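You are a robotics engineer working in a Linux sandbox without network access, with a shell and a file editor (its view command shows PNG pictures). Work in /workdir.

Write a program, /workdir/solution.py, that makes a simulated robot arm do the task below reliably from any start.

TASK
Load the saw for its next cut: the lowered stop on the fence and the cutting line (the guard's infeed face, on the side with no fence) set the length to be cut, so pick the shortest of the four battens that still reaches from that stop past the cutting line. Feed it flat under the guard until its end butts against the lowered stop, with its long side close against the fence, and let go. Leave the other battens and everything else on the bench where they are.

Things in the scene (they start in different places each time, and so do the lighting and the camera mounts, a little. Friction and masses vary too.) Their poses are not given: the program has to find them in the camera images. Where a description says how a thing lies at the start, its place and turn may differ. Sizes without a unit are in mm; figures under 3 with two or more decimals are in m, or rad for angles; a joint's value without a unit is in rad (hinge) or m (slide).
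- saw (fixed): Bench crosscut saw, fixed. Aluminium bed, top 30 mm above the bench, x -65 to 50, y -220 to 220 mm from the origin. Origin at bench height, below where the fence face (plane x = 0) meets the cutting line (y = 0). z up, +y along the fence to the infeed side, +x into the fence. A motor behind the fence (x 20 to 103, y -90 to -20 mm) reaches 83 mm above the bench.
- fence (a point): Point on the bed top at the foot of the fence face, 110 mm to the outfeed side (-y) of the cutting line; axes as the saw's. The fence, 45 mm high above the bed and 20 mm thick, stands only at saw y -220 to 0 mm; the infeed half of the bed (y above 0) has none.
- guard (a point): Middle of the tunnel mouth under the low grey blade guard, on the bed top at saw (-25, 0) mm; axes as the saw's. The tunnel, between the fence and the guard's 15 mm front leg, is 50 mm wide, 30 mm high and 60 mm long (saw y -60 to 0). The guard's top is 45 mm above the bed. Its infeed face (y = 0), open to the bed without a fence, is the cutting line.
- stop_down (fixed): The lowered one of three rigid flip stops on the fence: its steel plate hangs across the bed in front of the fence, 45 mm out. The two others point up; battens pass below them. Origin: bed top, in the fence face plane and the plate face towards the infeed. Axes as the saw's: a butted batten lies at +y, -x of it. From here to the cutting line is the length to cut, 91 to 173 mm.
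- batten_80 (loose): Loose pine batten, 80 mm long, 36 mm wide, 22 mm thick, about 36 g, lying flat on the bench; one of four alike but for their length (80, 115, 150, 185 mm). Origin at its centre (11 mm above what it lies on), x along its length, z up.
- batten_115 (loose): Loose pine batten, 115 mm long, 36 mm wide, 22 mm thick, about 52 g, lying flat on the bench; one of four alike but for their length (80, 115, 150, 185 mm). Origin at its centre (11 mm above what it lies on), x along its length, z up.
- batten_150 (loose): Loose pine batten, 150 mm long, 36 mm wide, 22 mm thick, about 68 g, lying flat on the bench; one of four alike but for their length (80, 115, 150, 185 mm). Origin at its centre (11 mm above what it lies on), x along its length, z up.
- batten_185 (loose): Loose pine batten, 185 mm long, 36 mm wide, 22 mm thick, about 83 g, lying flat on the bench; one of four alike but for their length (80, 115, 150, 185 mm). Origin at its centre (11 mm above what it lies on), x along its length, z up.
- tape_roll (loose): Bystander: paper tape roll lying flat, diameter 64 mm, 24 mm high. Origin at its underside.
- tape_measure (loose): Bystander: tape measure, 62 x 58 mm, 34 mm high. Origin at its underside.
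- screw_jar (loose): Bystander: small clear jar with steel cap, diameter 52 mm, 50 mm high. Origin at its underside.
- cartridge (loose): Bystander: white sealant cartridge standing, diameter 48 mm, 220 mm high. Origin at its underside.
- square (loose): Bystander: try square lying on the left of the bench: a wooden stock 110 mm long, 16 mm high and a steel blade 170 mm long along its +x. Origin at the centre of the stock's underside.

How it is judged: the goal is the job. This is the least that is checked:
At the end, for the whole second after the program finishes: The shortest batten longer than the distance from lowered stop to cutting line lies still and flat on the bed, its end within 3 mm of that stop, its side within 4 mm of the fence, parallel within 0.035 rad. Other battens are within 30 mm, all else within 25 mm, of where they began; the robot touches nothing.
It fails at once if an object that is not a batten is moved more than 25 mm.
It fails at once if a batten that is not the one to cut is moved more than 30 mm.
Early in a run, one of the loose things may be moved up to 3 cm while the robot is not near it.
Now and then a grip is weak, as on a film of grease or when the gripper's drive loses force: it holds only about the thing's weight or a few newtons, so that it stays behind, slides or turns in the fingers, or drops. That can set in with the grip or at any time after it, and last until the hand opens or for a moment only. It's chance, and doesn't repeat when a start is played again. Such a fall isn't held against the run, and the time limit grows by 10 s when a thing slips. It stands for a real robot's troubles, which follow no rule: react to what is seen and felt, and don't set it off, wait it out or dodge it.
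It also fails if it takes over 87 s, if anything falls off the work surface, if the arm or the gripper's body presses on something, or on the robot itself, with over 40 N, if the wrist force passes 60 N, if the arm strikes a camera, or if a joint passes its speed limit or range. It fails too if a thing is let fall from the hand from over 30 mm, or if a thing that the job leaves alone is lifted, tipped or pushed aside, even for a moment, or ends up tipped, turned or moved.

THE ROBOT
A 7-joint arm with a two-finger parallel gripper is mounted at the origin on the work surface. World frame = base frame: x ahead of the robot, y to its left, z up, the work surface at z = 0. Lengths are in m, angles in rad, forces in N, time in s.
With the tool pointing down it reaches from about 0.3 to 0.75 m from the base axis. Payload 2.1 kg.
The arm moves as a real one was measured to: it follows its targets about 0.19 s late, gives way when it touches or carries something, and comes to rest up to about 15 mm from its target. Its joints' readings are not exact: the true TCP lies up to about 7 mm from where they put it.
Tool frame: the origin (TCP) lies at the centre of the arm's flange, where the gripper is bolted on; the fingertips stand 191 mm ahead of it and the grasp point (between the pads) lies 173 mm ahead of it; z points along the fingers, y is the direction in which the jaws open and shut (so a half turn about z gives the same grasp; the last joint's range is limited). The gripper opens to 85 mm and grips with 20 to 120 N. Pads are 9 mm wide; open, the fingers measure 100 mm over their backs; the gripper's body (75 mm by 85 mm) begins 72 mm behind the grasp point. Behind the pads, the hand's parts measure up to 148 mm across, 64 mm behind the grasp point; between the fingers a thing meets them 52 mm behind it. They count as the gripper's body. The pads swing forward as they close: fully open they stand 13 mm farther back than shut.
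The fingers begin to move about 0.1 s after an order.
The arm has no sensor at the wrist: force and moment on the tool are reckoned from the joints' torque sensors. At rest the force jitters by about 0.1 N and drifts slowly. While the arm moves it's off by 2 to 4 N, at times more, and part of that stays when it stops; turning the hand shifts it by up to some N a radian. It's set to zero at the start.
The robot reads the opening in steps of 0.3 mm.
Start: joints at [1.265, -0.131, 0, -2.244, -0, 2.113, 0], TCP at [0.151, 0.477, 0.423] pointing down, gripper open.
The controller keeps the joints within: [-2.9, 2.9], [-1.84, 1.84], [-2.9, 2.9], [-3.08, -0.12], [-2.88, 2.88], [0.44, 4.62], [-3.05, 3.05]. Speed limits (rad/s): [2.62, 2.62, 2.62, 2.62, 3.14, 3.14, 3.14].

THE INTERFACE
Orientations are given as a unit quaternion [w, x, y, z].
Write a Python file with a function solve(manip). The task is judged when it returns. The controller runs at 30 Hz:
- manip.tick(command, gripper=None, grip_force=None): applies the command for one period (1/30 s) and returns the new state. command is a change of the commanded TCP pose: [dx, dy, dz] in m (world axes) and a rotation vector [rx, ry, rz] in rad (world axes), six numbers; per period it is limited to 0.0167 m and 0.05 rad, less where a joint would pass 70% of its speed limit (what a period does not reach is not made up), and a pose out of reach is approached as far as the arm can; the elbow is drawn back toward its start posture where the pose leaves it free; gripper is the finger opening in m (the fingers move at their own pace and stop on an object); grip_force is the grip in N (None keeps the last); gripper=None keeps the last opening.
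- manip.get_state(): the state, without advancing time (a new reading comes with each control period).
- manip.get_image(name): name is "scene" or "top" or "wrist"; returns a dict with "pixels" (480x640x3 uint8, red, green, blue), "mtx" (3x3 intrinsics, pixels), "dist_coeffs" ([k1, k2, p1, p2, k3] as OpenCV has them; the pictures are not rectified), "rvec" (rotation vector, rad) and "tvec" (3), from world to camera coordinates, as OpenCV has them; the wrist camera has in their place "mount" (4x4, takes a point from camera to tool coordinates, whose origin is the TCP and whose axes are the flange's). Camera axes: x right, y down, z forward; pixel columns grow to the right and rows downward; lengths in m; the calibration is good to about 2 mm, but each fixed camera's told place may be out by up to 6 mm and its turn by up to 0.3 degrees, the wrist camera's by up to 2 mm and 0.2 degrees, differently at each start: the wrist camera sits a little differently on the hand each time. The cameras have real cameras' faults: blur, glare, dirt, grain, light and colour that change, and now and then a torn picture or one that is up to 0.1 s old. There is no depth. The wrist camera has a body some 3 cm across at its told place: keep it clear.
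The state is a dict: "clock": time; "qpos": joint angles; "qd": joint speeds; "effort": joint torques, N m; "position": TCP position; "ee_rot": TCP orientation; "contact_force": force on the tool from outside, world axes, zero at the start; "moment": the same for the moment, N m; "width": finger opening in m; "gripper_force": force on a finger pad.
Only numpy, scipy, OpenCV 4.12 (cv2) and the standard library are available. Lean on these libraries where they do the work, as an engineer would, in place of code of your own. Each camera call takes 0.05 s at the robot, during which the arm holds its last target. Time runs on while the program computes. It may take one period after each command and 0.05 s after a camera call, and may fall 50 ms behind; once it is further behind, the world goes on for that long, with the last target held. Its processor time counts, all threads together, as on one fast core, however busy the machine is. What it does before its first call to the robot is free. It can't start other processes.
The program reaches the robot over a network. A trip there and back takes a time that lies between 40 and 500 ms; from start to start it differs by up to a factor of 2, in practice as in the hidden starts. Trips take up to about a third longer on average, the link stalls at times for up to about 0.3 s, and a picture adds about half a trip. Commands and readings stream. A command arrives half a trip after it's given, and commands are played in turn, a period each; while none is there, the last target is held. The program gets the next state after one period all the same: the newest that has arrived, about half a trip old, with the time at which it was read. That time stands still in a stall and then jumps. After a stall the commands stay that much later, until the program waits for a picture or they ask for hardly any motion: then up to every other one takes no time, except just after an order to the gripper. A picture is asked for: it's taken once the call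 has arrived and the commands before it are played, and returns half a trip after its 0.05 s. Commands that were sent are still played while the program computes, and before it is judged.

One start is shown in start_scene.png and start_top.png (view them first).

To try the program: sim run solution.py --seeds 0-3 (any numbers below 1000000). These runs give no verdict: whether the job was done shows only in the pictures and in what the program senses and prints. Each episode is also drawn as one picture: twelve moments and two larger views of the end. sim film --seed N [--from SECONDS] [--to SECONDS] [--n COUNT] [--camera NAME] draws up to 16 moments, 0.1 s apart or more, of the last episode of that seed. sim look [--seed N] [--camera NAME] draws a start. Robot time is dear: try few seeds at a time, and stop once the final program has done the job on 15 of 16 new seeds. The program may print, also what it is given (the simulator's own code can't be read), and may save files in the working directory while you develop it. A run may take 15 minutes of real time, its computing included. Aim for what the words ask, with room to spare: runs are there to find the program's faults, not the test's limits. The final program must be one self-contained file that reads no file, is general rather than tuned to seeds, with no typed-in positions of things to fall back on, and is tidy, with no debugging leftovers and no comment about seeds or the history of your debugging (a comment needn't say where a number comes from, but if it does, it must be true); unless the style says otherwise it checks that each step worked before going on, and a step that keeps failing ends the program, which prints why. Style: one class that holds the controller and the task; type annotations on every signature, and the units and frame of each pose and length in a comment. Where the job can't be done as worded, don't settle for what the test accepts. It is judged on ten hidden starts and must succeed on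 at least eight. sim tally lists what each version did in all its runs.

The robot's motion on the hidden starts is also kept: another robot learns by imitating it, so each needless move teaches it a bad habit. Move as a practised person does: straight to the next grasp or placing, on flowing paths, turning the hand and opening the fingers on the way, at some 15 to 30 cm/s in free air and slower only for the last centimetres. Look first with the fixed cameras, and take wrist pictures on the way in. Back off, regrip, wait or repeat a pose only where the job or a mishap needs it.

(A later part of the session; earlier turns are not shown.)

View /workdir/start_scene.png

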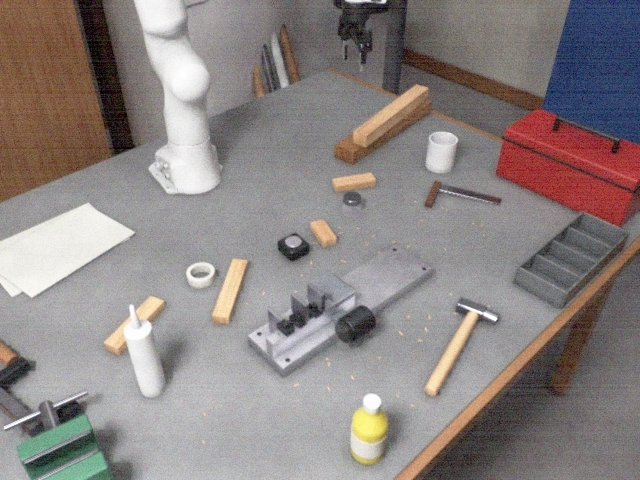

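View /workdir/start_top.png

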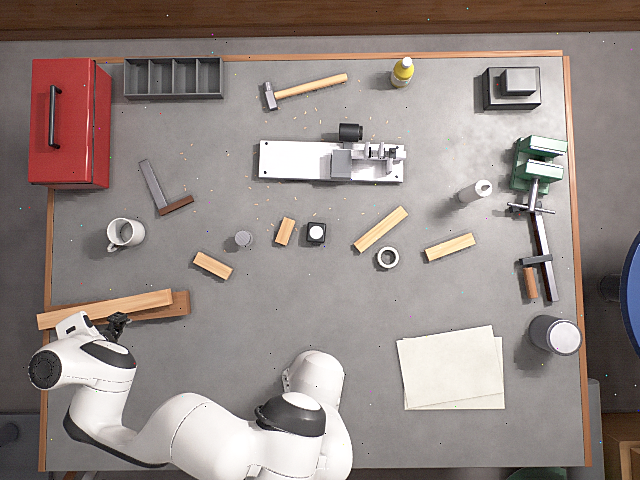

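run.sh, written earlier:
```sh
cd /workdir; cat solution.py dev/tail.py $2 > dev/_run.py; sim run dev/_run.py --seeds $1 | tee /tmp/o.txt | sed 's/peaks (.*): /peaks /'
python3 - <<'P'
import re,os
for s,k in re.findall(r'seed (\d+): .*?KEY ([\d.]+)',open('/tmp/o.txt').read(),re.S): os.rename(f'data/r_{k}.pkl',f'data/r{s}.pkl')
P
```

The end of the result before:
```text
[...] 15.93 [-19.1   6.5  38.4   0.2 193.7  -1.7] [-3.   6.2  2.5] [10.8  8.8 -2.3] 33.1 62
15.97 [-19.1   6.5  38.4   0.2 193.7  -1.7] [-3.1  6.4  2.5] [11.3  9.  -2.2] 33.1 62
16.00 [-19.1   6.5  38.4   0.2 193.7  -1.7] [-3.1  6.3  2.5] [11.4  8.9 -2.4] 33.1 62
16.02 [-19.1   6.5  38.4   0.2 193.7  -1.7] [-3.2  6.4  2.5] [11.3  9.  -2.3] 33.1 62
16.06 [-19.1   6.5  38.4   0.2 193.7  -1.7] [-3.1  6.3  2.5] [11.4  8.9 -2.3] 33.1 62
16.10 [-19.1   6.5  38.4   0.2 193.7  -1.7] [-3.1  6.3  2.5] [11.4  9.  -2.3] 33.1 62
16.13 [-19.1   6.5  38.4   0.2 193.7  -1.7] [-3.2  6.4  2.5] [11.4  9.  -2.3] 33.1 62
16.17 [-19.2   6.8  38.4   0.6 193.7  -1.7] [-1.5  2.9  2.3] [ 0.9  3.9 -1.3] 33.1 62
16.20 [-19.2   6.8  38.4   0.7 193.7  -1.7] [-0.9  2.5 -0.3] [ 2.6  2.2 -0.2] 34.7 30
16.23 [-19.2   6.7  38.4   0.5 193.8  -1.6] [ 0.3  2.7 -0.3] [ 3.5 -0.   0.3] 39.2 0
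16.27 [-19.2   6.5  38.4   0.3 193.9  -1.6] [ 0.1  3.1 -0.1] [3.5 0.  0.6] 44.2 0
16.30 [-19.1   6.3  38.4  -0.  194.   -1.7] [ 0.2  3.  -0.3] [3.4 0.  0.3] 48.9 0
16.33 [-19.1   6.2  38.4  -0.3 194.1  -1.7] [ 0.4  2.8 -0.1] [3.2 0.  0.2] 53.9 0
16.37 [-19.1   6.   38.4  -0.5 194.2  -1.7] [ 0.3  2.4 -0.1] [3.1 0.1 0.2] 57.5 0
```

```bash
cd /workdir; cat > dev/c5.py <<'E'
import sys;sys.path.insert(0,'.')
from k import *
from solution import *
o=[]
for s,t,dy in(('3',25.8,.013),('3',37.3,.011),('1',17.7,0),('1',23.0,0)):
    d=pickle.load(open(f'data/r{s}.pkl','rb'));_,im,st=min(d['ims'],key=lambda x:abs(x[2]['clock']-t))
    v=make_view(im,kinematics(st['qpos'])[0]@im['mount']);v['clear'][295:]=0;v['clear'][295:390,250:390]=1;v['rgb']=im['pixels']
    T,sh=fit_outline(v,'grey',saw_outline,d['saw']@pose(y=dy),(.004,.004,.002,.001,.001,.006),12);print(coordinates(T),sh,relative(T,v['camera'])[:3,3],relative(T,kinematics(st['qpos'])[0]@HAND)[:3,3])
    c=[]
    for z in(.052,.075):
        a=rectify(v,'rgb',T@pose(z=z),(-.072,.024),(-.14,.04),.0002)[...,::-1].copy();a=((a/255)**.7*255).astype('u1')
        for x in((0,-.036) if z<.06 else(0,.02,-.065)):a[round((x+.072)/.0002),::6]=0,0,255
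        for y in(0,-.06):a[::6,round((y+.14)/.0002)]=0,0,255
        c.append(a)
    o.append(np.hstack(c))
cv2.imwrite('pics/a.png',np.vstack(o))
E
python3 dev/c5.py; sim film --seed 3 --from 24.0 --to 24.5 --n 2 --camera wrist; ls -t pics | head -3
```

View /workdir/pics/a.png

```text
[ 0.5749 -0.0285  0.0006  0.0113 -0.0001  0.0011] 0.9906103286384976 [-0.0223 -0.0468  0.3105] [-0.0236  0.0182  0.1398]
[ 0.5768 -0.0292  0.0019  0.0152 -0.0002  0.0012] 0.9854014598540146 [-0.0347 -0.1828  0.3331] [-0.0357 -0.1176  0.1624]
[ 0.5509  0.1484  0.0007  0.1062 -0.0001  0.0007] 0.8888888888888888 [-0.0238 -0.0369  0.309 ] [-0.0253  0.0282  0.1383]
[ 0.5511  0.1481  0.0009  0.1058 -0.0001  0.0007] 0.8853211009174312 [-0.023  -0.0345  0.3093] [-0.0251  0.0307  0.1386]
picture: /workdir/pics/part_1_3.png
part_1_3.png
a.png
part_0_3.png
```

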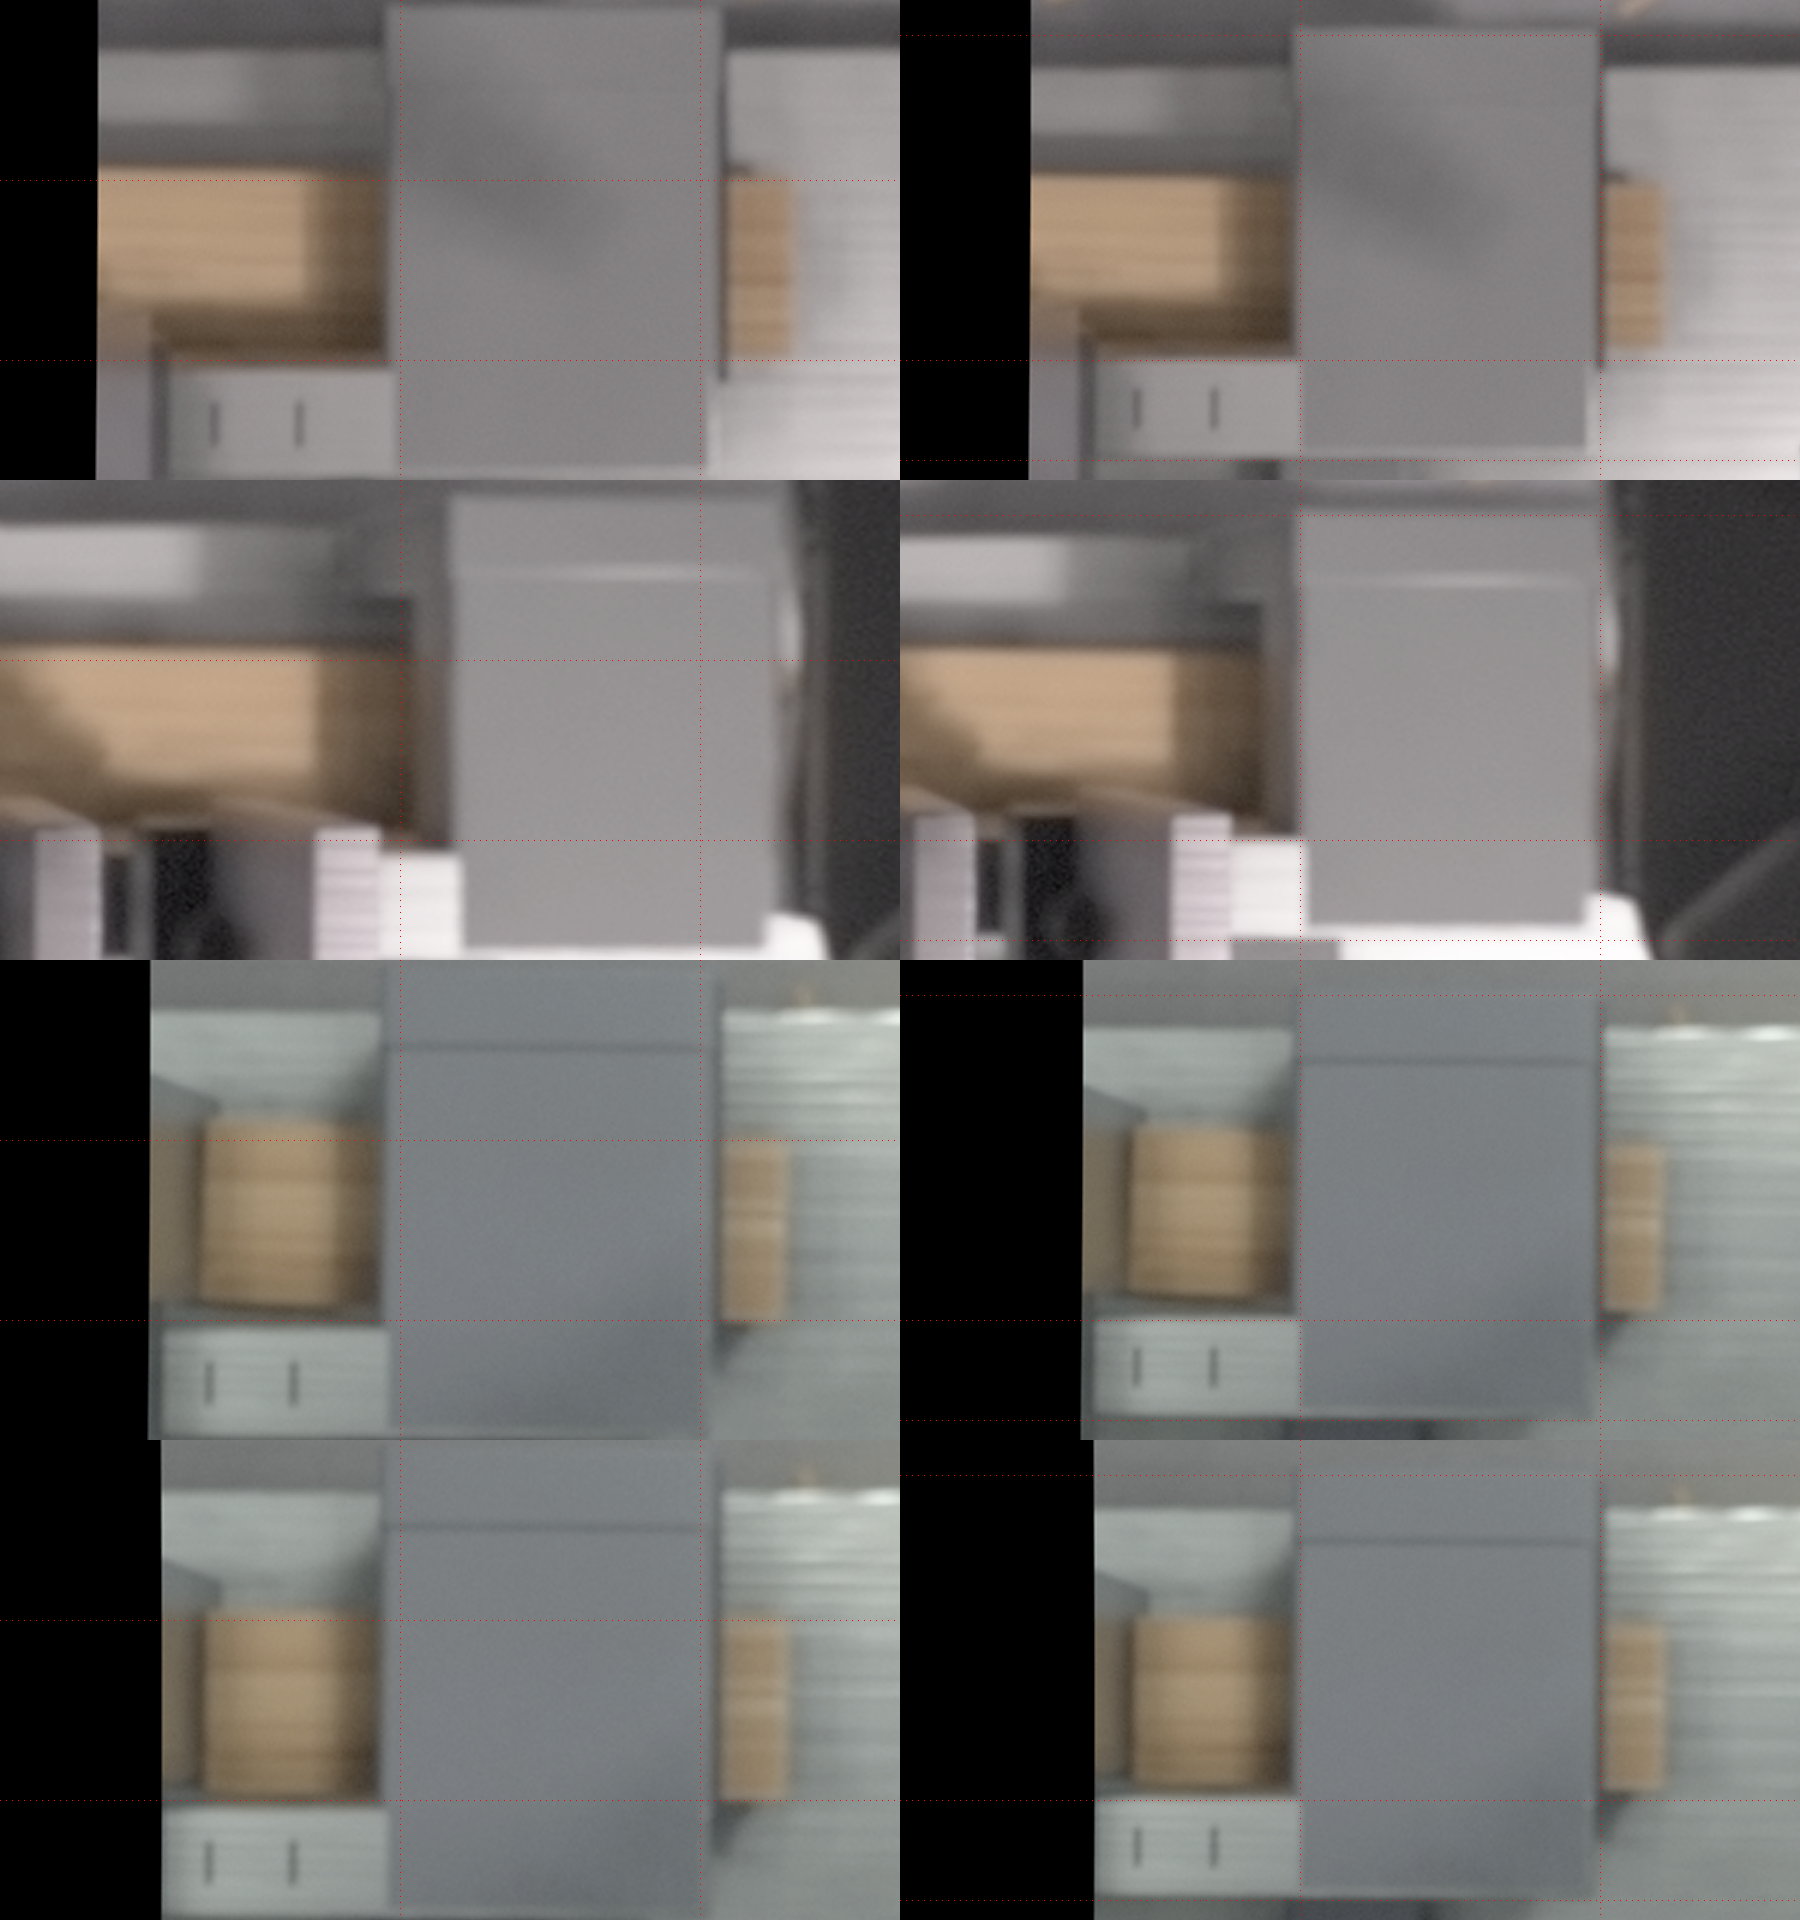

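```bash
cd /workdir; cat > dev/ed.py <<'E'
s=open('/workdir/solution.py').read()
def rep(a,b):
    global s
    assert s.count(a)==1,(s.count(a),a)
    s=s.replace(a,b)
def between(a,b,new):
    global s
    i=s.index(a);s=s[:i]+new+s[s.index(b,i):]
def save(): open('/workdir/solution.py','w').write(s)
E
PYTHONPATH=dev python3 - <<'E'
from ed import *
between("ENTRY_GAP =","OPEN, LOOKING","""ENTRY_GAP, ENTRY_LIFT = 0.006, 0.003  # batten to fence and to bed at the tunnel's mouth
FEED_END = 0.022  # saw y of the fingers when they let go in front of the guard
BED_PRESS, FENCE_PRESS, STOP_PRESS = 0.001, 0.001, 0.009  # aimed past each, so the soft arm leans on it
TOE_IN = 0.0028  # the leading end is aimed this much farther into the fence than the gripped one
LEAN = 0.2  # rad, of the hand away from the guard
""")
rep("60.0, 16.0","45.0, 16.0")
rep("REACH, WRIST_RANGE = 0.79, 2.85  # m from the base axis; rad of the last joint that are used","NEAREST, REACH = 0.38, 0.79  # m from the base axis: for corners on the way; for any pose\nWRIST_RANGE = 2.85  # rad either way, of the last joint")
rep("[3.7, 3.7, 3.7, 0, 0, 0]","[3.7, 3.7, 6, 0, 0, 0]")
rep("def curve(",'''def wide_of_base(rows: Array) -> Array:
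    """Rows of coordinates() in world, with the inner ones moved out to where the elbow has room."""
    out = rows.copy()
    out[1:-1, :2] *= np.maximum(1, NEAREST / np.hypot(*rows[1:-1, :2].T))[:, None]
    return out


def curve(''')
between("        rows = np.linspace(coordinates(self.target), coordinates(goal), 4)[1:]","    def approach",'''        rows = np.linspace(coordinates(self.target), coordinates(goal), 4)
        if np.linalg.norm(goal[:2, 3] - self.target[:2, 3]) > 0.15:
            rows = wide_of_base(rows)
            rows[1:3, 2] = np.maximum(rows[1:3, 2], CLEAR_Z)
        self.opening = LOOKING
        self.move([(pose(*row), FAST) for row in rows[1:]])

''')
rep("            self.fly(pose(x, y, z + HOVER, yaw))\n","            self.fly(pose(x, y, CLEAR_Z if self.over_outfeed([[x, y, z]]) else z + HOVER, yaw))\n")
rep("""        for _ in range(TRIES):
            # Slightly""","""        for _ in range(2):
            # Slightly""")
rep("    def handier_way(",'''    def over_outfeed(self, points: ArrayLike) -> bool:
        """Whether any of the points (m, world) is above, or just beside, the saw's tall half."""
        x, y, _ = transform(np.linalg.inv(self.saw), points).T
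        return bool(np.any((x > BED_X[0] - 0.012) & (-BED_Y - 0.01 < y) & (y < 0.005)))

    def handier_way(''')
between("    def bring(","    def line_up",'''    def bring(self) -> None:
        """Lift the batten and carry it, round the guard and the stops, above the infeed."""
        start, end = coordinates(self.target), coordinates(self.on_bed(LINE_UP_Y, 0.003, LINE_UP_LIFT))
        lifted = np.r_[start[:2], max(end[2], start[2] + 0.02), start[3:]]
        direct = np.linspace(lifted, end, 4)
        direct[1:3, 3] += (end[3] - start[3]) * np.array([0.2, 0.28])  # most of the turn comes early
        footprint = [[x, y, 0] for x in np.linspace(-0.5, 0.5, 7) * self.length for y in (-0.02, 0.02)]  # m, hand
        # Ever wider ways round and, failing those, one over the top; m, saw frame.
        detours = [[[-d, 0, 0], [-d, min(2 * d, (end[1] - start[1]) / 3), 0]] for d in np.arange(0.01, 0.11, 0.015)]
        for detour in (np.zeros((2, 3)), *detours, [[-0.05, 0, 0.09], [-0.05, 0, 0.09]]):
            rows = direct.copy()
            rows[1:3, :3] += detour @ self.saw[:3, :3].T
            corners = [(pose(z=0.012) @ self.target, FAST), *((pose(*row), FAST) for row in wide_of_base(rows))]
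            path = curve([(self.target, FAST), *corners])[80::6]
            if not self.over_outfeed(np.vstack([transform(pose(*row[:6]), footprint) for row in path])):
                break
        self.move(corners)

''')
rep('''        if abs(self.state["width"] - WIDTH) > 0.004:''','''        if abs(self.state["width"] - WIDTH) > 0.006:''')
between("        landing = min(","        self.release()\n        if relative(last",'''        last = self.on_bed(FEED_END + self.held[0, 3], ENTRY_GAP / 2, -BED_PRESS)
        self.carry([(self.on_bed(mouth + 0.016, ENTRY_GAP, 0.020), 0.14),
                    (self.on_bed(mouth + 0.013, ENTRY_GAP, ENTRY_LIFT), 0.03),
                    (self.on_bed(mouth - 0.003, ENTRY_GAP, ENTRY_LIFT), SLOW),
                    (last, 0.15)], touching=True)
''')
rep("np.clip(self.length - self.cut - 0.0045, 0.005, 0.012)","np.clip(self.length - self.cut - 0.007, 0.0065, 0.011)")
between("        def pressed(","        for overrun",'''        toe = pose(x=self.length / 2) @ pose(yaw=TOE_IN / self.cut) @ pose(x=-self.length / 2)

        def pressed(y: float) -> Array:
            # Pressing the overhang instead would lever the far end off, about the fence's corner.
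            return self.on_bed(y, -FENCE_PRESS, -BED_PRESS) @ toe

        corners = [(pressed(butted + share * (start - butted)), speed) for share, speed in ((0.45, 0.14), (0.1, 0.04))]
''')
rep(", lift: float = 0.0, toe: float = 0.0) -> Array:",", lift: float = 0.0) -> Array:")
rep('''above the bed (m).

        `toe` (rad) turns its leading end towards the fence.
        """''','above the bed (m)."""')
rep("np.pi / 2 + toe)","np.pi / 2)")
rep('''        for row in rows:
            self.step(pose(*row), touching)
            if np.linalg.norm(self.state["contact_force"]) > limit:
''','''        pressing: set[float] = set()  # s, times of the readings in a row that are over the limit
        for row in rows:
            self.step(pose(*row), touching)
            over = np.linalg.norm(self.state["contact_force"]) > limit
            pressing = pressing | {self.state["clock"]} if over else set()
            if len(pressing) > 1:
''')
rep('''        found = self.spot_batten(self.wrist_view())
''','''        found = self.spot_batten(self.wrist_view())
        astray = twist_between(self.target, self.hand())
        if np.linalg.norm(astray * LEVER) > 0.007:  # a joint's limit has cut some command short
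            self.commanded = displaced(self.commanded, astray)
''')
between("    for z, weight in ((BED_Z, 1.0)","    return float(ys[((score",'''
    def line(z: float, xs: Sequence[float]) -> Array:
        grey, clear = (rectify(view, channel, saw @ pose(0, 0.001, z), xs, (-span, span), step)
                       for channel in ("grey", "clear"))
        dark = cv2.morphologyEx(blurred(grey, 1), cv2.MORPH_BLACKHAT, np.ones((1, 11), np.uint8))
        return ndimage.gaussian_filter1d((np.minimum(dark, 0.25) * clear).sum(axis=0), 2) * step

    score = line(BED_Z, (-0.049, -0.001)) + line(GUARD_Z - 0.002, (-0.062, 0.003))
''')
rep("    score = np.zeros(len(ys))\n","")
rep("(score + 0.01) * np.exp(-0.5 * (ys / 0.018) ** 2)","(score + 0.0003) * np.exp(-0.5 * (ys / 0.025) ** 2)")
rep('''        self.relax()
        self.release()

    def withdraw''','''        self.relax()
        self.hold(2, touching=True)
        self.release()

    def withdraw''')
rep('''        saw, _ = fit_outline(view, "grey", saw_outline, self.saw, (0.002, 0.004, 0.001, 0.001, 0.001, 0.003), 12)
''','''        saw, _ = max((fit_outline(view, "grey", saw_outline, self.saw @ pose(y=y),
                                  (0.002, 0.004, 0.001, 0.001, 0.001, 0.005), 12) for y in (0, -0.011, 0.011)),
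                     key=lambda result: result[1])
''')
save()
E
cat > dev/t2.py <<'E'
import sys,time,os;sys.path.insert(0,'.')
from k import *
from solution import *
class M:
    def __init__(s,d):s.d=d
    def get_state(s):return s.d['state']
    def get_image(s,n):return s.d[n]
o=[]
for s in range(40):
    d=pickle.load(open(f'data/s{s}.pkl','rb'));j=SawLoader(M(d));j.survey();B={**j.others,j.length:j.batten};top=j.fixed_views()[0];top['rgb']=d['top']['pixels']
    a=rectify(top,'rgb',pose(z=.02),(.2,.8),(-.55,.55),.003)[...,::-1].copy();txt=''
    for L in LENGTHS[1:]:
        j.length=L;j.target=j.home;j.target=j.handier_way(B[L]);got=[];j.move=got.append;t=time.time();j.bring();t=time.time()-t
        r=timed(curve([(j.target,FAST),*got[0]]));txt+=' | r %.2f z %.2f T %.1f yaw %4.0f %.2f'%(np.hypot(*r[:,:2].T).min(),r[:,2].max(),len(r)/30,np.degrees(r[0,3]),t)
        cv2.polylines(a,[np.c_[(r[:,1]+.55)/.003,(r[:,0]-.2)/.003].astype('i4')],False,(0,0,255))
    print(s,txt);o.append(a[::-1,::-1])
cv2.imwrite('pics/a.png',np.vstack([np.hstack(o[i:i+5]) for i in range(0,40,5)]))
for s in(1,3):
    d=pickle.load(open(f'data/r{s}.pkl','rb'))
    for i,px,cl,T,g in d['notes']:
        _,im,st=d['ims'][i]
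        if abs(T[2,3])<.005 and st['width']<.04:
            v=make_view(im,kinematics(st['qpos'])[0]@im['mount']);v['clear']=cl;print(s,T[1,3]+find_mouth(v,T))
E
python3 dev/t2.py
```

View /workdir/pics/a.png

```text
0  | r 0.50 z 0.09 T 2.4 yaw   13 0.00 | r 0.65 z 0.09 T 2.4 yaw   53 0.00 | r 0.48 z 0.09 T 2.7 yaw   68 0.01
1  | r 0.39 z 0.09 T 3.4 yaw  124 0.01 | r 0.45 z 0.09 T 1.7 yaw   81 0.00 | r 0.39 z 0.09 T 2.7 yaw   91 0.01
2  | r 0.50 z 0.09 T 2.6 yaw   -2 0.00 | r 0.35 z 0.09 T 4.1 yaw  -56 0.01 | r 0.39 z 0.18 T 2.8 yaw  133 0.01
3  | r 0.48 z 0.09 T 2.6 yaw    0 0.00 | r 0.43 z 0.09 T 2.0 yaw   67 0.00 | r 0.45 z 0.18 T 2.7 yaw   80 0.01
4  | r 0.48 z 0.09 T 3.2 yaw  118 0.00 | r 0.50 z 0.09 T 2.7 yaw   36 0.00 | r 0.56 z 0.09 T 2.4 yaw   60 0.00
5  | r 0.43 z 0.09 T 2.5 yaw  169 0.00 | r 0.44 z 0.09 T 3.3 yaw    1 0.01 | r 0.59 z 0.09 T 2.5 yaw  147 0.00
6  | r 0.50 z 0.09 T 1.8 yaw   90 0.00 | r 0.42 z 0.09 T 3.5 yaw  -29 0.00 | r 0.43 z 0.09 T 2.2 yaw   90 0.00
7  | r 0.43 z 0.09 T 1.8 yaw   85 0.00 | r 0.42 z 0.09 T 3.1 yaw   66 0.01 | r 0.51 z 0.09 T 2.2 yaw  123 0.00
8  | r 0.44 z 0.09 T 3.7 yaw   73 0.00 | r 0.54 z 0.09 T 1.9 yaw   97 0.00 | r 0.48 z 0.09 T 3.6 yaw  -17 0.01
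9  | r 0.45 z 0.09 T 2.4 yaw   90 0.00 | r 0.55 z 0.09 T 2.6 yaw   93 0.00 | r 0.49 z 0.09 T 3.1 yaw   55 0.01
10  | r 0.46 z 0.09 T 2.6 yaw  125 0.00 | r 0.44 z 0.09 T 2.3 yaw  103 0.00 | r 0.43 z 0.09 T 2.3 yaw   25 0.00
11  | r 0.46 z 0.18 T 3.1 yaw   18 0.01 | r 0.43 z 0.09 T 2.1 yaw  136 0.00 | r 0.55 z 0.09 T 2.1 yaw  136 0.00
12  | r 0.47 z 0.09 T 2.9 yaw    9 0.00 | r 0.53 z 0.09 T 3.0 yaw   20 0.00 | r 0.52 z 0.09 T 2.6 yaw   -2 0.00
13  | r 0.45 z 0.09 T 2.4 yaw  149 0.00 | r 0.48 z 0.09 T 3.3 yaw   53 0.01 | r 0.56 z 0.09 T 2.4 yaw   93 0.00
14  | r 0.47 z 0.09 T 2.6 yaw  110 0.00 | r 0.44 z 0.09 T 3.1 yaw  -19 0.00 | r 0.50 z 0.09 T 1.9 yaw  114 0.00
15  | r 0.46 z 0.09 T 3.4 yaw   90 0.01 | r 0.43 z 0.09 T 2.1 yaw   92 0.00 | r 0.60 z 0.09 T 1.8 yaw   85 0.00
16  | r 0.45 z 0.09 T 3.3 yaw   22 0.01 | r 0.44 z 0.09 T 2.8 yaw  133 0.01 | r 0.42 z 0.09 T 2.3 yaw   58 0.01
17  | r 0.44 z 0.09 T 2.4 yaw   31 0.00 | r 0.45 z 0.09 T 2.3 yaw   62 0.00 | r 0.55 z 0.09 T 1.9 yaw   56 0.00
18  | r 0.51 z 0.09 T 2.3 yaw   20 0.00 | r 0.44 z 0.09 T 2.6 yaw   60 0.00 | r 0.49 z 0.09 T 2.4 yaw   77 0.01
19  | r 0.43 z 0.09 T 2.8 yaw   83 0.00 | r 0.50 z 0.09 T 2.8 yaw  -10 0.00 | r 0.42 z 0.09 T 2.8 yaw  -11 0.00
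20  | r 0.52 z 0.09 T 2.1 yaw  126 0.00 | r 0.46 z 0.09 T 2.7 yaw  120 0.00 | r 0.50 z 0.09 T 1.9 yaw   52 0.00
21  | r 0.58 z 0.09 T 2.2 yaw  137 0.00 | r 0.50 z 0.18 T 3.3 yaw  -18 0.01 | r 0.45 z 0.18 T 4.0 yaw  -43 0.01
22  | r 0.57 z 0.09 T 2.9 yaw   44 0.00 | r 0.49 z 0.09 T 1.7 yaw   86 0.00 | r 0.42 z 0.09 T 3.6 yaw   -5 0.01
23  | r 0.51 z 0.09 T 2.6 yaw   11 0.00 | r 0.51 z 0.09 T 2.0 yaw   49 0.00 | r 0.49 z 0.09 T 3.0 yaw   68 0.01
24  | r 0.51 z 0.09 T 3.0 yaw   66 0.00 | r 0.45 z 0.09 T 3.2 yaw  -25 0.00 | r 0.49 z 0.09 T 2.5 yaw   30 0.00
25  | r 0.52 z 0.09 T 2.8 yaw  113 0.00 | r 0.50 z 0.09 T 3.6 yaw  -42 0.00 | r 0.45 z 0.09 T 2.9 yaw    1 0.00
26  | r 0.43 z 0.09 T 2.7 yaw   62 0.00 | r 0.46 z 0.09 T 1.9 yaw   89 0.00 | r 0.49 z 0.09 T 2.3 yaw  157 0.00
27  | r 0.50 z 0.09 T 3.1 yaw  -18 0.00 | r 0.56 z 0.09 T 2.2 yaw  142 0.00 | r 0.45 z 0.09 T 3.4 yaw   76 0.01
28  | r 0.42 z 0.09 T 3.0 yaw  -22 0.00 | r 0.50 z 0.09 T 1.8 yaw   92 0.00 | r 0.54 z 0.09 T 2.1 yaw   90 0.00
29  | r 0.53 z 0.09 T 2.5 yaw   19 0.00 | r 0.48 z 0.09 T 2.0 yaw  123 0.00 | r 0.48 z 0.09 T 3.3 yaw  105 0.01
30  | r 0.51 z 0.09 T 2.2 yaw  154 0.00 | r 0.48 z 0.09 T 2.8 yaw   43 0.00 | r 0.45 z 0.09 T 2.3 yaw  131 0.00
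31  | r 0.46 z 0.09 T 2.2 yaw  114 0.00 | r 0.43 z 0.09 T 1.9 yaw  112 0.00 | r 0.47 z 0.09 T 2.0 yaw   48 0.00
32  | r 0.42 z 0.09 T 3.0 yaw   41 0.00 | r 0.54 z 0.09 T 2.5 yaw  160 0.00 | r 0.46 z 0.09 T 2.9 yaw  -16 0.00
33  | r 0.44 z 0.09 T 2.1 yaw   72 0.00 | r 0.62 z 0.09 T 2.4 yaw   38 0.00 | r 0.40 z 0.09 T 3.6 yaw   28 0.01
34  | r 0.43 z 0.09 T 2.2 yaw   60 0.00 | r 0.53 z 0.09 T 1.7 yaw   74 0.00 | r 0.45 z 0.09 T 2.6 yaw  115 0.01
35  | r 0.63 z 0.09 T 2.3 yaw   85 0.00 | r 0.46 z 0.09 T 2.1 yaw  120 0.00 | r 0.49 z 0.09 T 2.7 yaw   83 0.01
36  | r 0.45 z 0.09 T 2.8 yaw  140 0.00 | r 0.49 z 0.09 T 3.5 yaw   44 0.01 | r 0.45 z 0.09 T 2.0 yaw   77 0.00
37  | r 0.51 z 0.09 T 2.3 yaw   59 0.00 | r 0.47 z 0.09 T 2.4 yaw  163 0.00 | r 0.49 z 0.09 T 4.1 yaw  -22 0.01
38  | r 0.63 z 0.09 T 2.6 yaw   32 0.00 | r 0.47 z 0.09 T 3.0 yaw   43 0.00 | r 0.52 z 0.09 T 2.7 yaw   16 0.00
39  | r 0.54 z 0.09 T 1.8 yaw   75 0.00 | r 0.47 z 0.09 T 2.9 yaw   15 0.00 | r 0.49 z 0.09 T 3.2 yaw   44 0.01
1 0.1458528976249415
3 -0.031838439808283804
3 -0.032834281390391684
```

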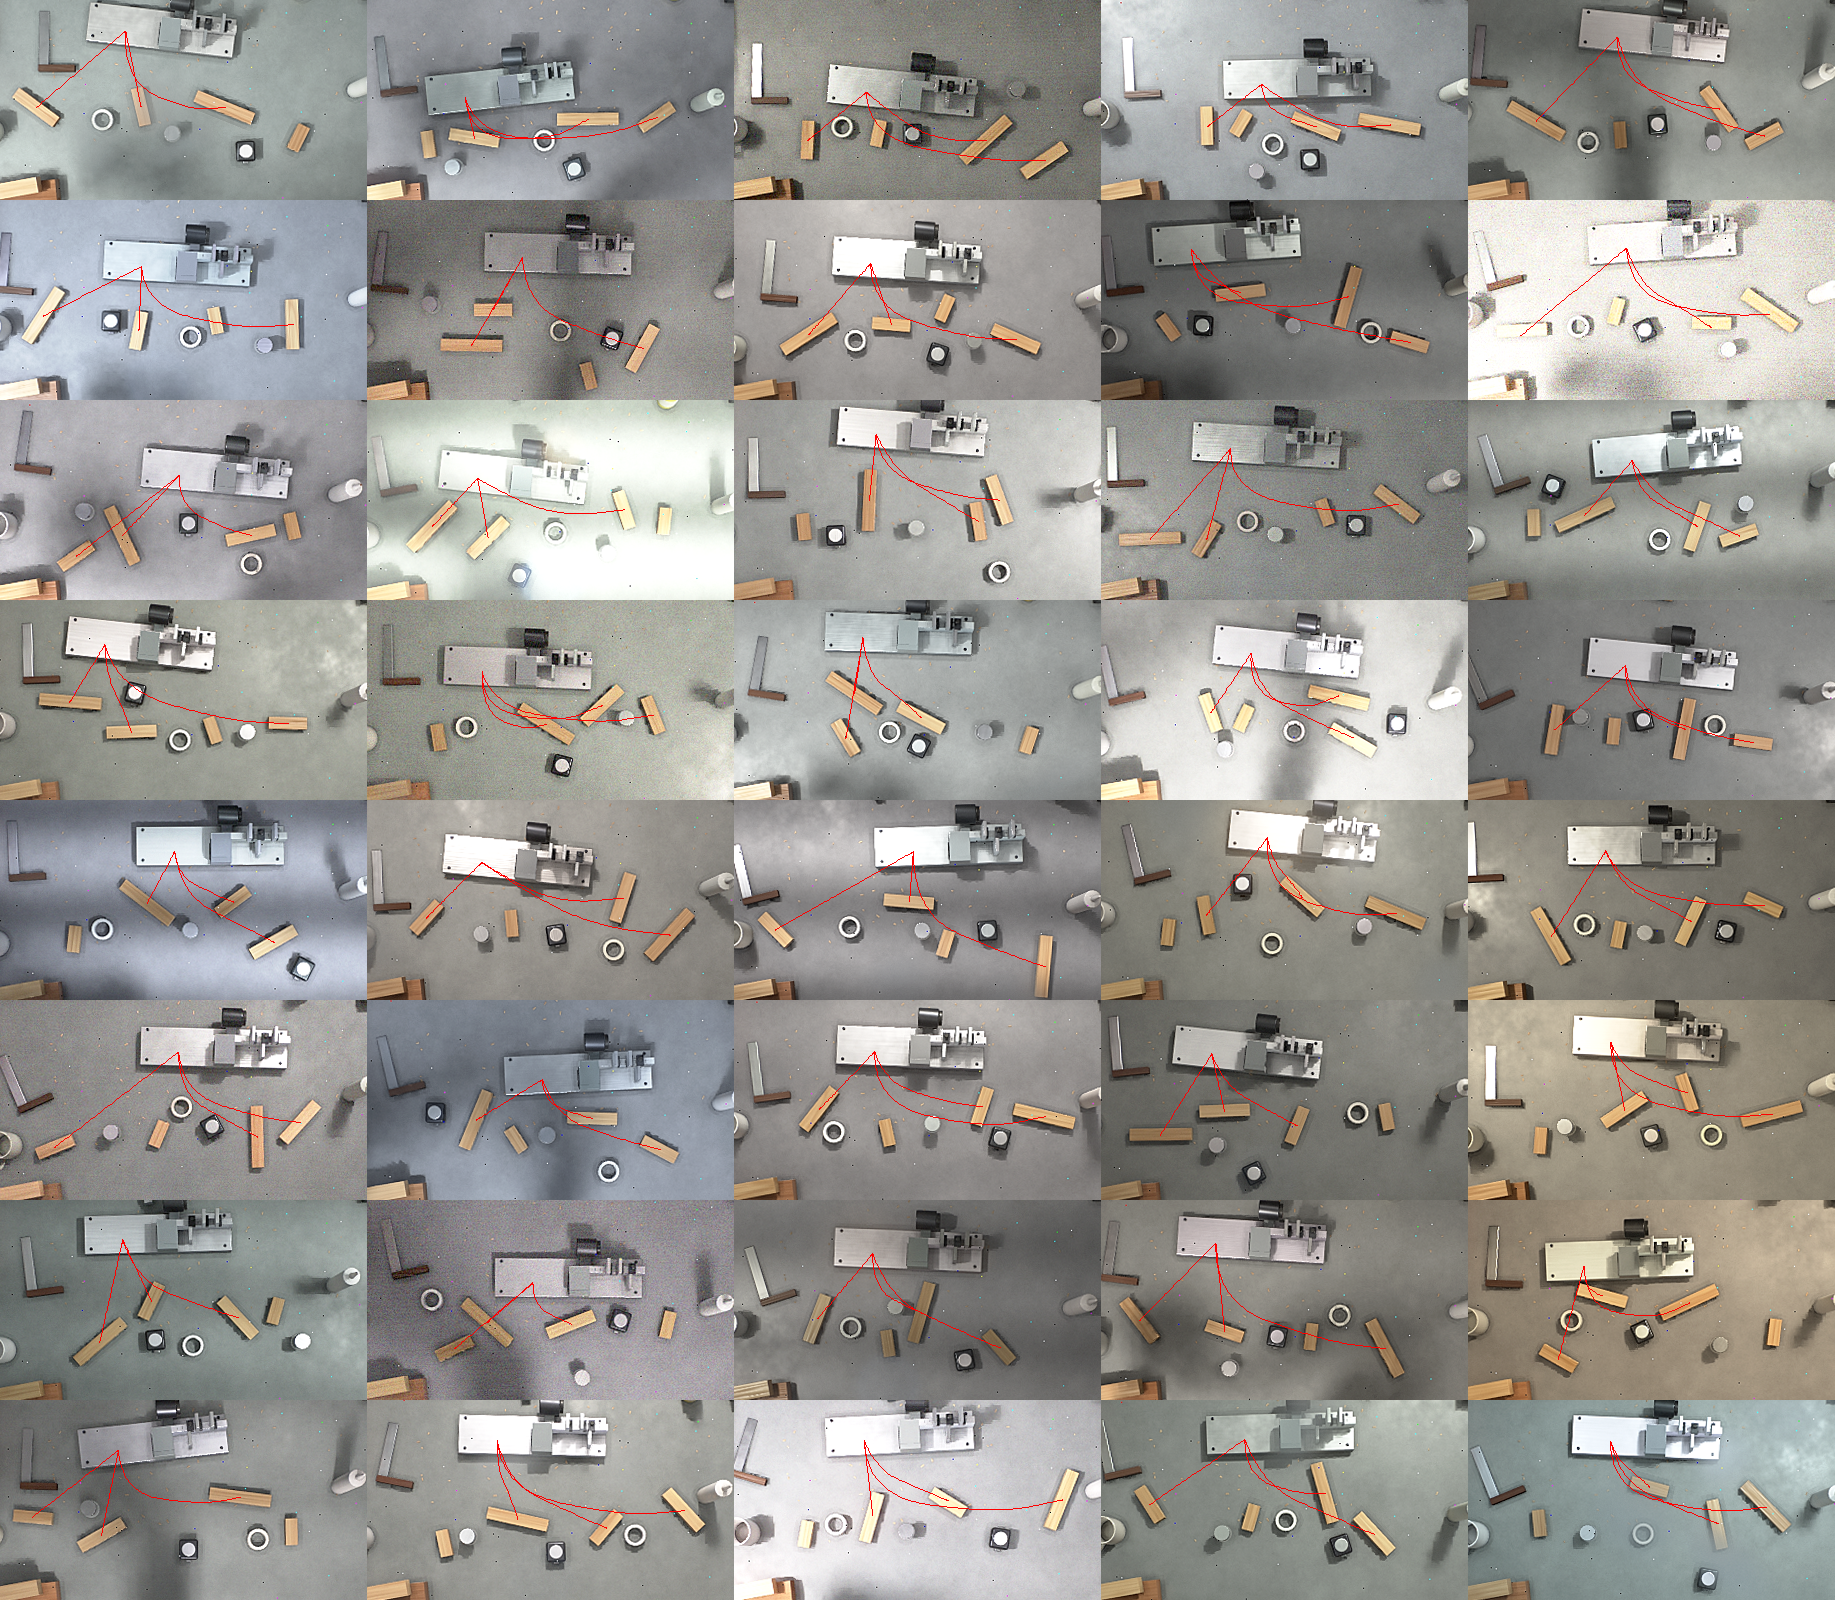

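```bash
cd /workdir; PYTHONPATH=dev python3 - <<'E'
from ed import *
rep("[[-0.05, 0, 0.09], [-0.05, 0, 0.09]]","[[-0.07, 0, 0.03], [-0.07, 0, 0.03]]")
rep("failing those, one over the top;","failing those, one over the guard's corner;")
rep("saw @ pose(0, 0.001, z), xs","saw @ pose(z=z), xs")
save()
t=open('dev/t2.py').read()
t=t.replace("        cv2.polylines","""        if r[:,2].max()>.1:
            P=np.vstack([transform(relative(j.saw,pose(*q)),[[x,y,0] for x in np.linspace(-L/2,L/2,9) for y in(-.02,.02)]) for q in r]);m=(P[:,1]<-.085)&(P[:,1]>-.22);n=(P[:,1]<0)&(P[:,1]>-.22)&(P[:,0]>-.065);print('HIGH',s,P[m,0].max(),P[n,2].min(initial=1))
        cv2.polylines""");open('dev/t2.py','w').write(t)
t=open('dev/truth.py').read()
t=t.replace("    w=ndimage.gaussian_filter(rectify(v,'warmth'","    q=(im['pixels']/255.).astype('f4')**2.2;v['lin']=q[...,0]-q[...,2]*np.float32(np.median(q[:300,:,0]/(q[:300,:,2]+1e-4)))\n    w=ndimage.gaussian_filter(rectify(v,'lin'").replace("(-.052,-.028)","(-.052,-.032)");open('dev/truth.py','w').write(t)
E
python3 dev/t2.py | grep HIGH; bash dev/run.sh 1-3; python3 dev/show.py 1 2 3; python3 dev/truth.py 1 2 3
```

View /workdir/pics/b.png

View /workdir/pics/c.png

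```text
HIGH 2 -0.0747790680707503 0.09631048792254646
HIGH 3 -0.08605148047101568 0.09589261854740146
HIGH 11 -0.047334861235281134 0.10279070723148014
HIGH 21 -0.040086123483917005 0.09868443929392118
HIGH 21 -0.07052559391518645 0.0946343180203957
seed 1: ran (20.62 s, 0.19 s of it while the program computed)
  peaks {'wrist_N': 6.73, 'joint_speed': 0.45}
  printed:
      5.1 fit w      -1.2    0.4    3.0    0.0    0.2    5.5 sh 1.00 [1.9 2.9 0.7]
     10.6 line_up w    1.8   -1.2    0.4    0.1    3.5   -0.2 sh 1.00 [ 2.   2.  -0.7]
     10.6 line_up g    8.7   -0.0    1.3    0.6   -0.0   -7.1 sh 1.00 [ 2.   2.  -0.7]
     17.6 <genexpr g    1.1    1.1   -0.2    0.0   -0.1    5.1 sh 0.91 [ 1.4  1.7 -0.3]
     17.6 <genexpr g    1.2    2.3   -0.6    0.1   -0.1    4.7 sh 0.72 [ 1.4  1.7 -0.3]
     17.6 <genexpr g    1.2    1.5   -0.5    0.1   -0.1    5.8 sh 0.69 [ 1.4  1.7 -0.3]
     17.6 inspect w   -0.0    0.1    0.0   -0.0   -0.0   -0.2 sh 1.00 [ 1.4  1.7 -0.3]
    Loaded the 115 mm batten for a cut of 98 mm; by camera 1.1 mm from the fence, 0.3 mm from the stop.
    KEY 2.17975 cut 0.0985 delay 9 t 17.6
seed 2: ran (23.32 s, 0.18 s of it while the program computed)
  peaks {'wrist_N': 16.94, 'joint_speed': 0.32}
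  printed:
      5.8 fit w      -2.4   -1.8    3.9   -0.7    0.0    1.2 sh 1.00 [-2.6 -0.5  1.1]
     12.2 line_up w   -0.7    0.8   -0.3   -0.0   25.7    0.1 sh 1.00 [ 0.9 -0.6 -0.6]
     12.2 line_up g   -4.7    0.0   -3.2    0.3   -0.0  -11.1 sh 1.00 [ 0.9 -0.6 -0.6]
     20.0 <genexpr g    1.9    0.0    0.1    0.1   -0.2   -1.5 sh 1.00 [ 0.7  0.  -1.5]
     20.0 <genexpr g    1.9   -5.9    0.5    0.0   -0.1    0.2 sh 0.75 [ 0.7  0.  -1.5]
     20.0 <genexpr g    1.9    0.5    0.4    0.0   -0.0    0.1 sh 0.82 [ 0.7  0.  -1.5]
     20.0 inspect w   -0.9    0.4    0.0   -0.0   -0.0   -8.1 sh 1.00 [ 0.7  0.  -1.5]
    Loaded the 150 mm batten for a cut of 129 mm; by camera 2.0 mm from the fence, 1.3 mm from the stop.
    KEY 2.18545 cut 0.1290 delay 12 t 20.0
seed 3: ran (34.12 s, 0.42 s of it while the program computed)
  peaks {'wrist_N': 8.11, 'joint_speed': 0.35}
  printed:
      4.8 fit w      -3.7    0.1   -0.3   -0.1    0.4    0.6 sh 1.00 [-1.3  0.5 -0.7]
      9.5 line_up w   -1.1    0.9    0.2    0.0   45.3    0.7 sh 0.97 [-1.5 -0.5 -2.2]
      9.5 line_up g    3.4   -0.0    1.0    0.6   -0.0  -15.9 sh 1.00 [-1.5 -0.5 -2.2]
     17.1 <genexpr g    2.4    1.6   -0.8   -0.0   -0.0    4.5 sh 0.86 [-0.3  0.  -1. ]
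     17.1 <genexpr g    2.4   -1.1   -0.9   -0.0    0.0    4.6 sh 0.76 [-0.3  0.  -1. ]
     17.1 <genexpr g    2.3    3.6   -0.7   -0.0   -0.0    4.8 sh 0.75 [-0.3  0.  -1. ]
     17.1 inspect w   -0.4    1.6    0.0   -0.0   -0.0   -7.2 sh 1.00 [-0.3  0.  -1. ]
    At 17.1 s the batten lies 3 mm from the fence and -1 mm from the stop; trying again.
     21.7 <genexpr g   -0.1    0.5    0.7   -0.1   -0.0    1.9 sh 0.97 [-0.4 -0.8 -1.6]
     21.7 <genexpr g    0.0   -3.7    0.1    0.0   -0.0    1.1 sh 0.70 [-0.4 -0.8 -1.6]
     21.7 <genexpr g   -0.0    2.3    0.4   -0.0   -0.0    1.2 sh 0.74 [-0.4 -0.8 -1.6]
     21.7 inspect w   -0.3    2.0    0.0   -0.0   -0.0   -7.8 sh 1.00 [-0.4 -0.8 -1.6]
    At 21.7 s the batten lies 4 mm from the fence and -1 mm from the stop; trying again.
     26.3 <genexpr g    0.0   -0.0    0.3   -0.1   -0.1    0.0 sh 0.98 [-0.6  0.1 -2.5]
     26.3 <genexpr g    0.1   -3.8   -0.3    0.0   -0.1   -0.8 sh 0.71 [-0.6  0.1 -2.5]
     26.3 <genexpr g    0.1   -0.9   -0.1   -0.0   -0.0   -0.8 sh 0.75 [-0.6  0.1 -2.5]
     26.3 inspect w    0.0    2.3    0.0   -0.0   -0.0   -5.2 sh 1.00 [-0.6  0.1 -2.5]
    At 26.3 s the batten lies 4 mm from the fence and -2 mm from the stop; trying again.
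     30.9 <genexpr g   -0.1   -0.1    0.1   -0.1   -0.0   -0.2 sh 0.98 [-0.9 -0.4 -0.6]
     30.9 <genexpr g    0.0   -3.8   -0.6    0.0   -0.0   -0.8 sh 0.73 [-0.9 -0.4 -0.6]
     30.9 <genexpr g   -0.0   -1.1   -0.3   -0.0   -0.1   -1.1 sh 0.78 [-0.9 -0.4 -0.6]
     30.9 inspect w   -0.5    2.5    0.0   -0.0   -0.0   -2.4 sh 1.00 [-0.9 -0.4 -0.6]
    GAVE UP the batten lies 4 mm from the fence and -1 mm from the stop
    KEY 2.15796 cut 0.1650 delay 9 t 30.9
seed 1 drawn, picture: /workdir/pics/film_53_1.png
seed 2 drawn, picture: /workdir/pics/film_53_2.png
seed 3 drawn, picture: /workdir/pics/film_53_3.png
3 run
1 gap nose/guard 0.8 0.5 share 0.94
2 gap nose/guard 0.5 0.8 share 1.00
3 gap nose/guard 1.3 1.5 share 0.98
```

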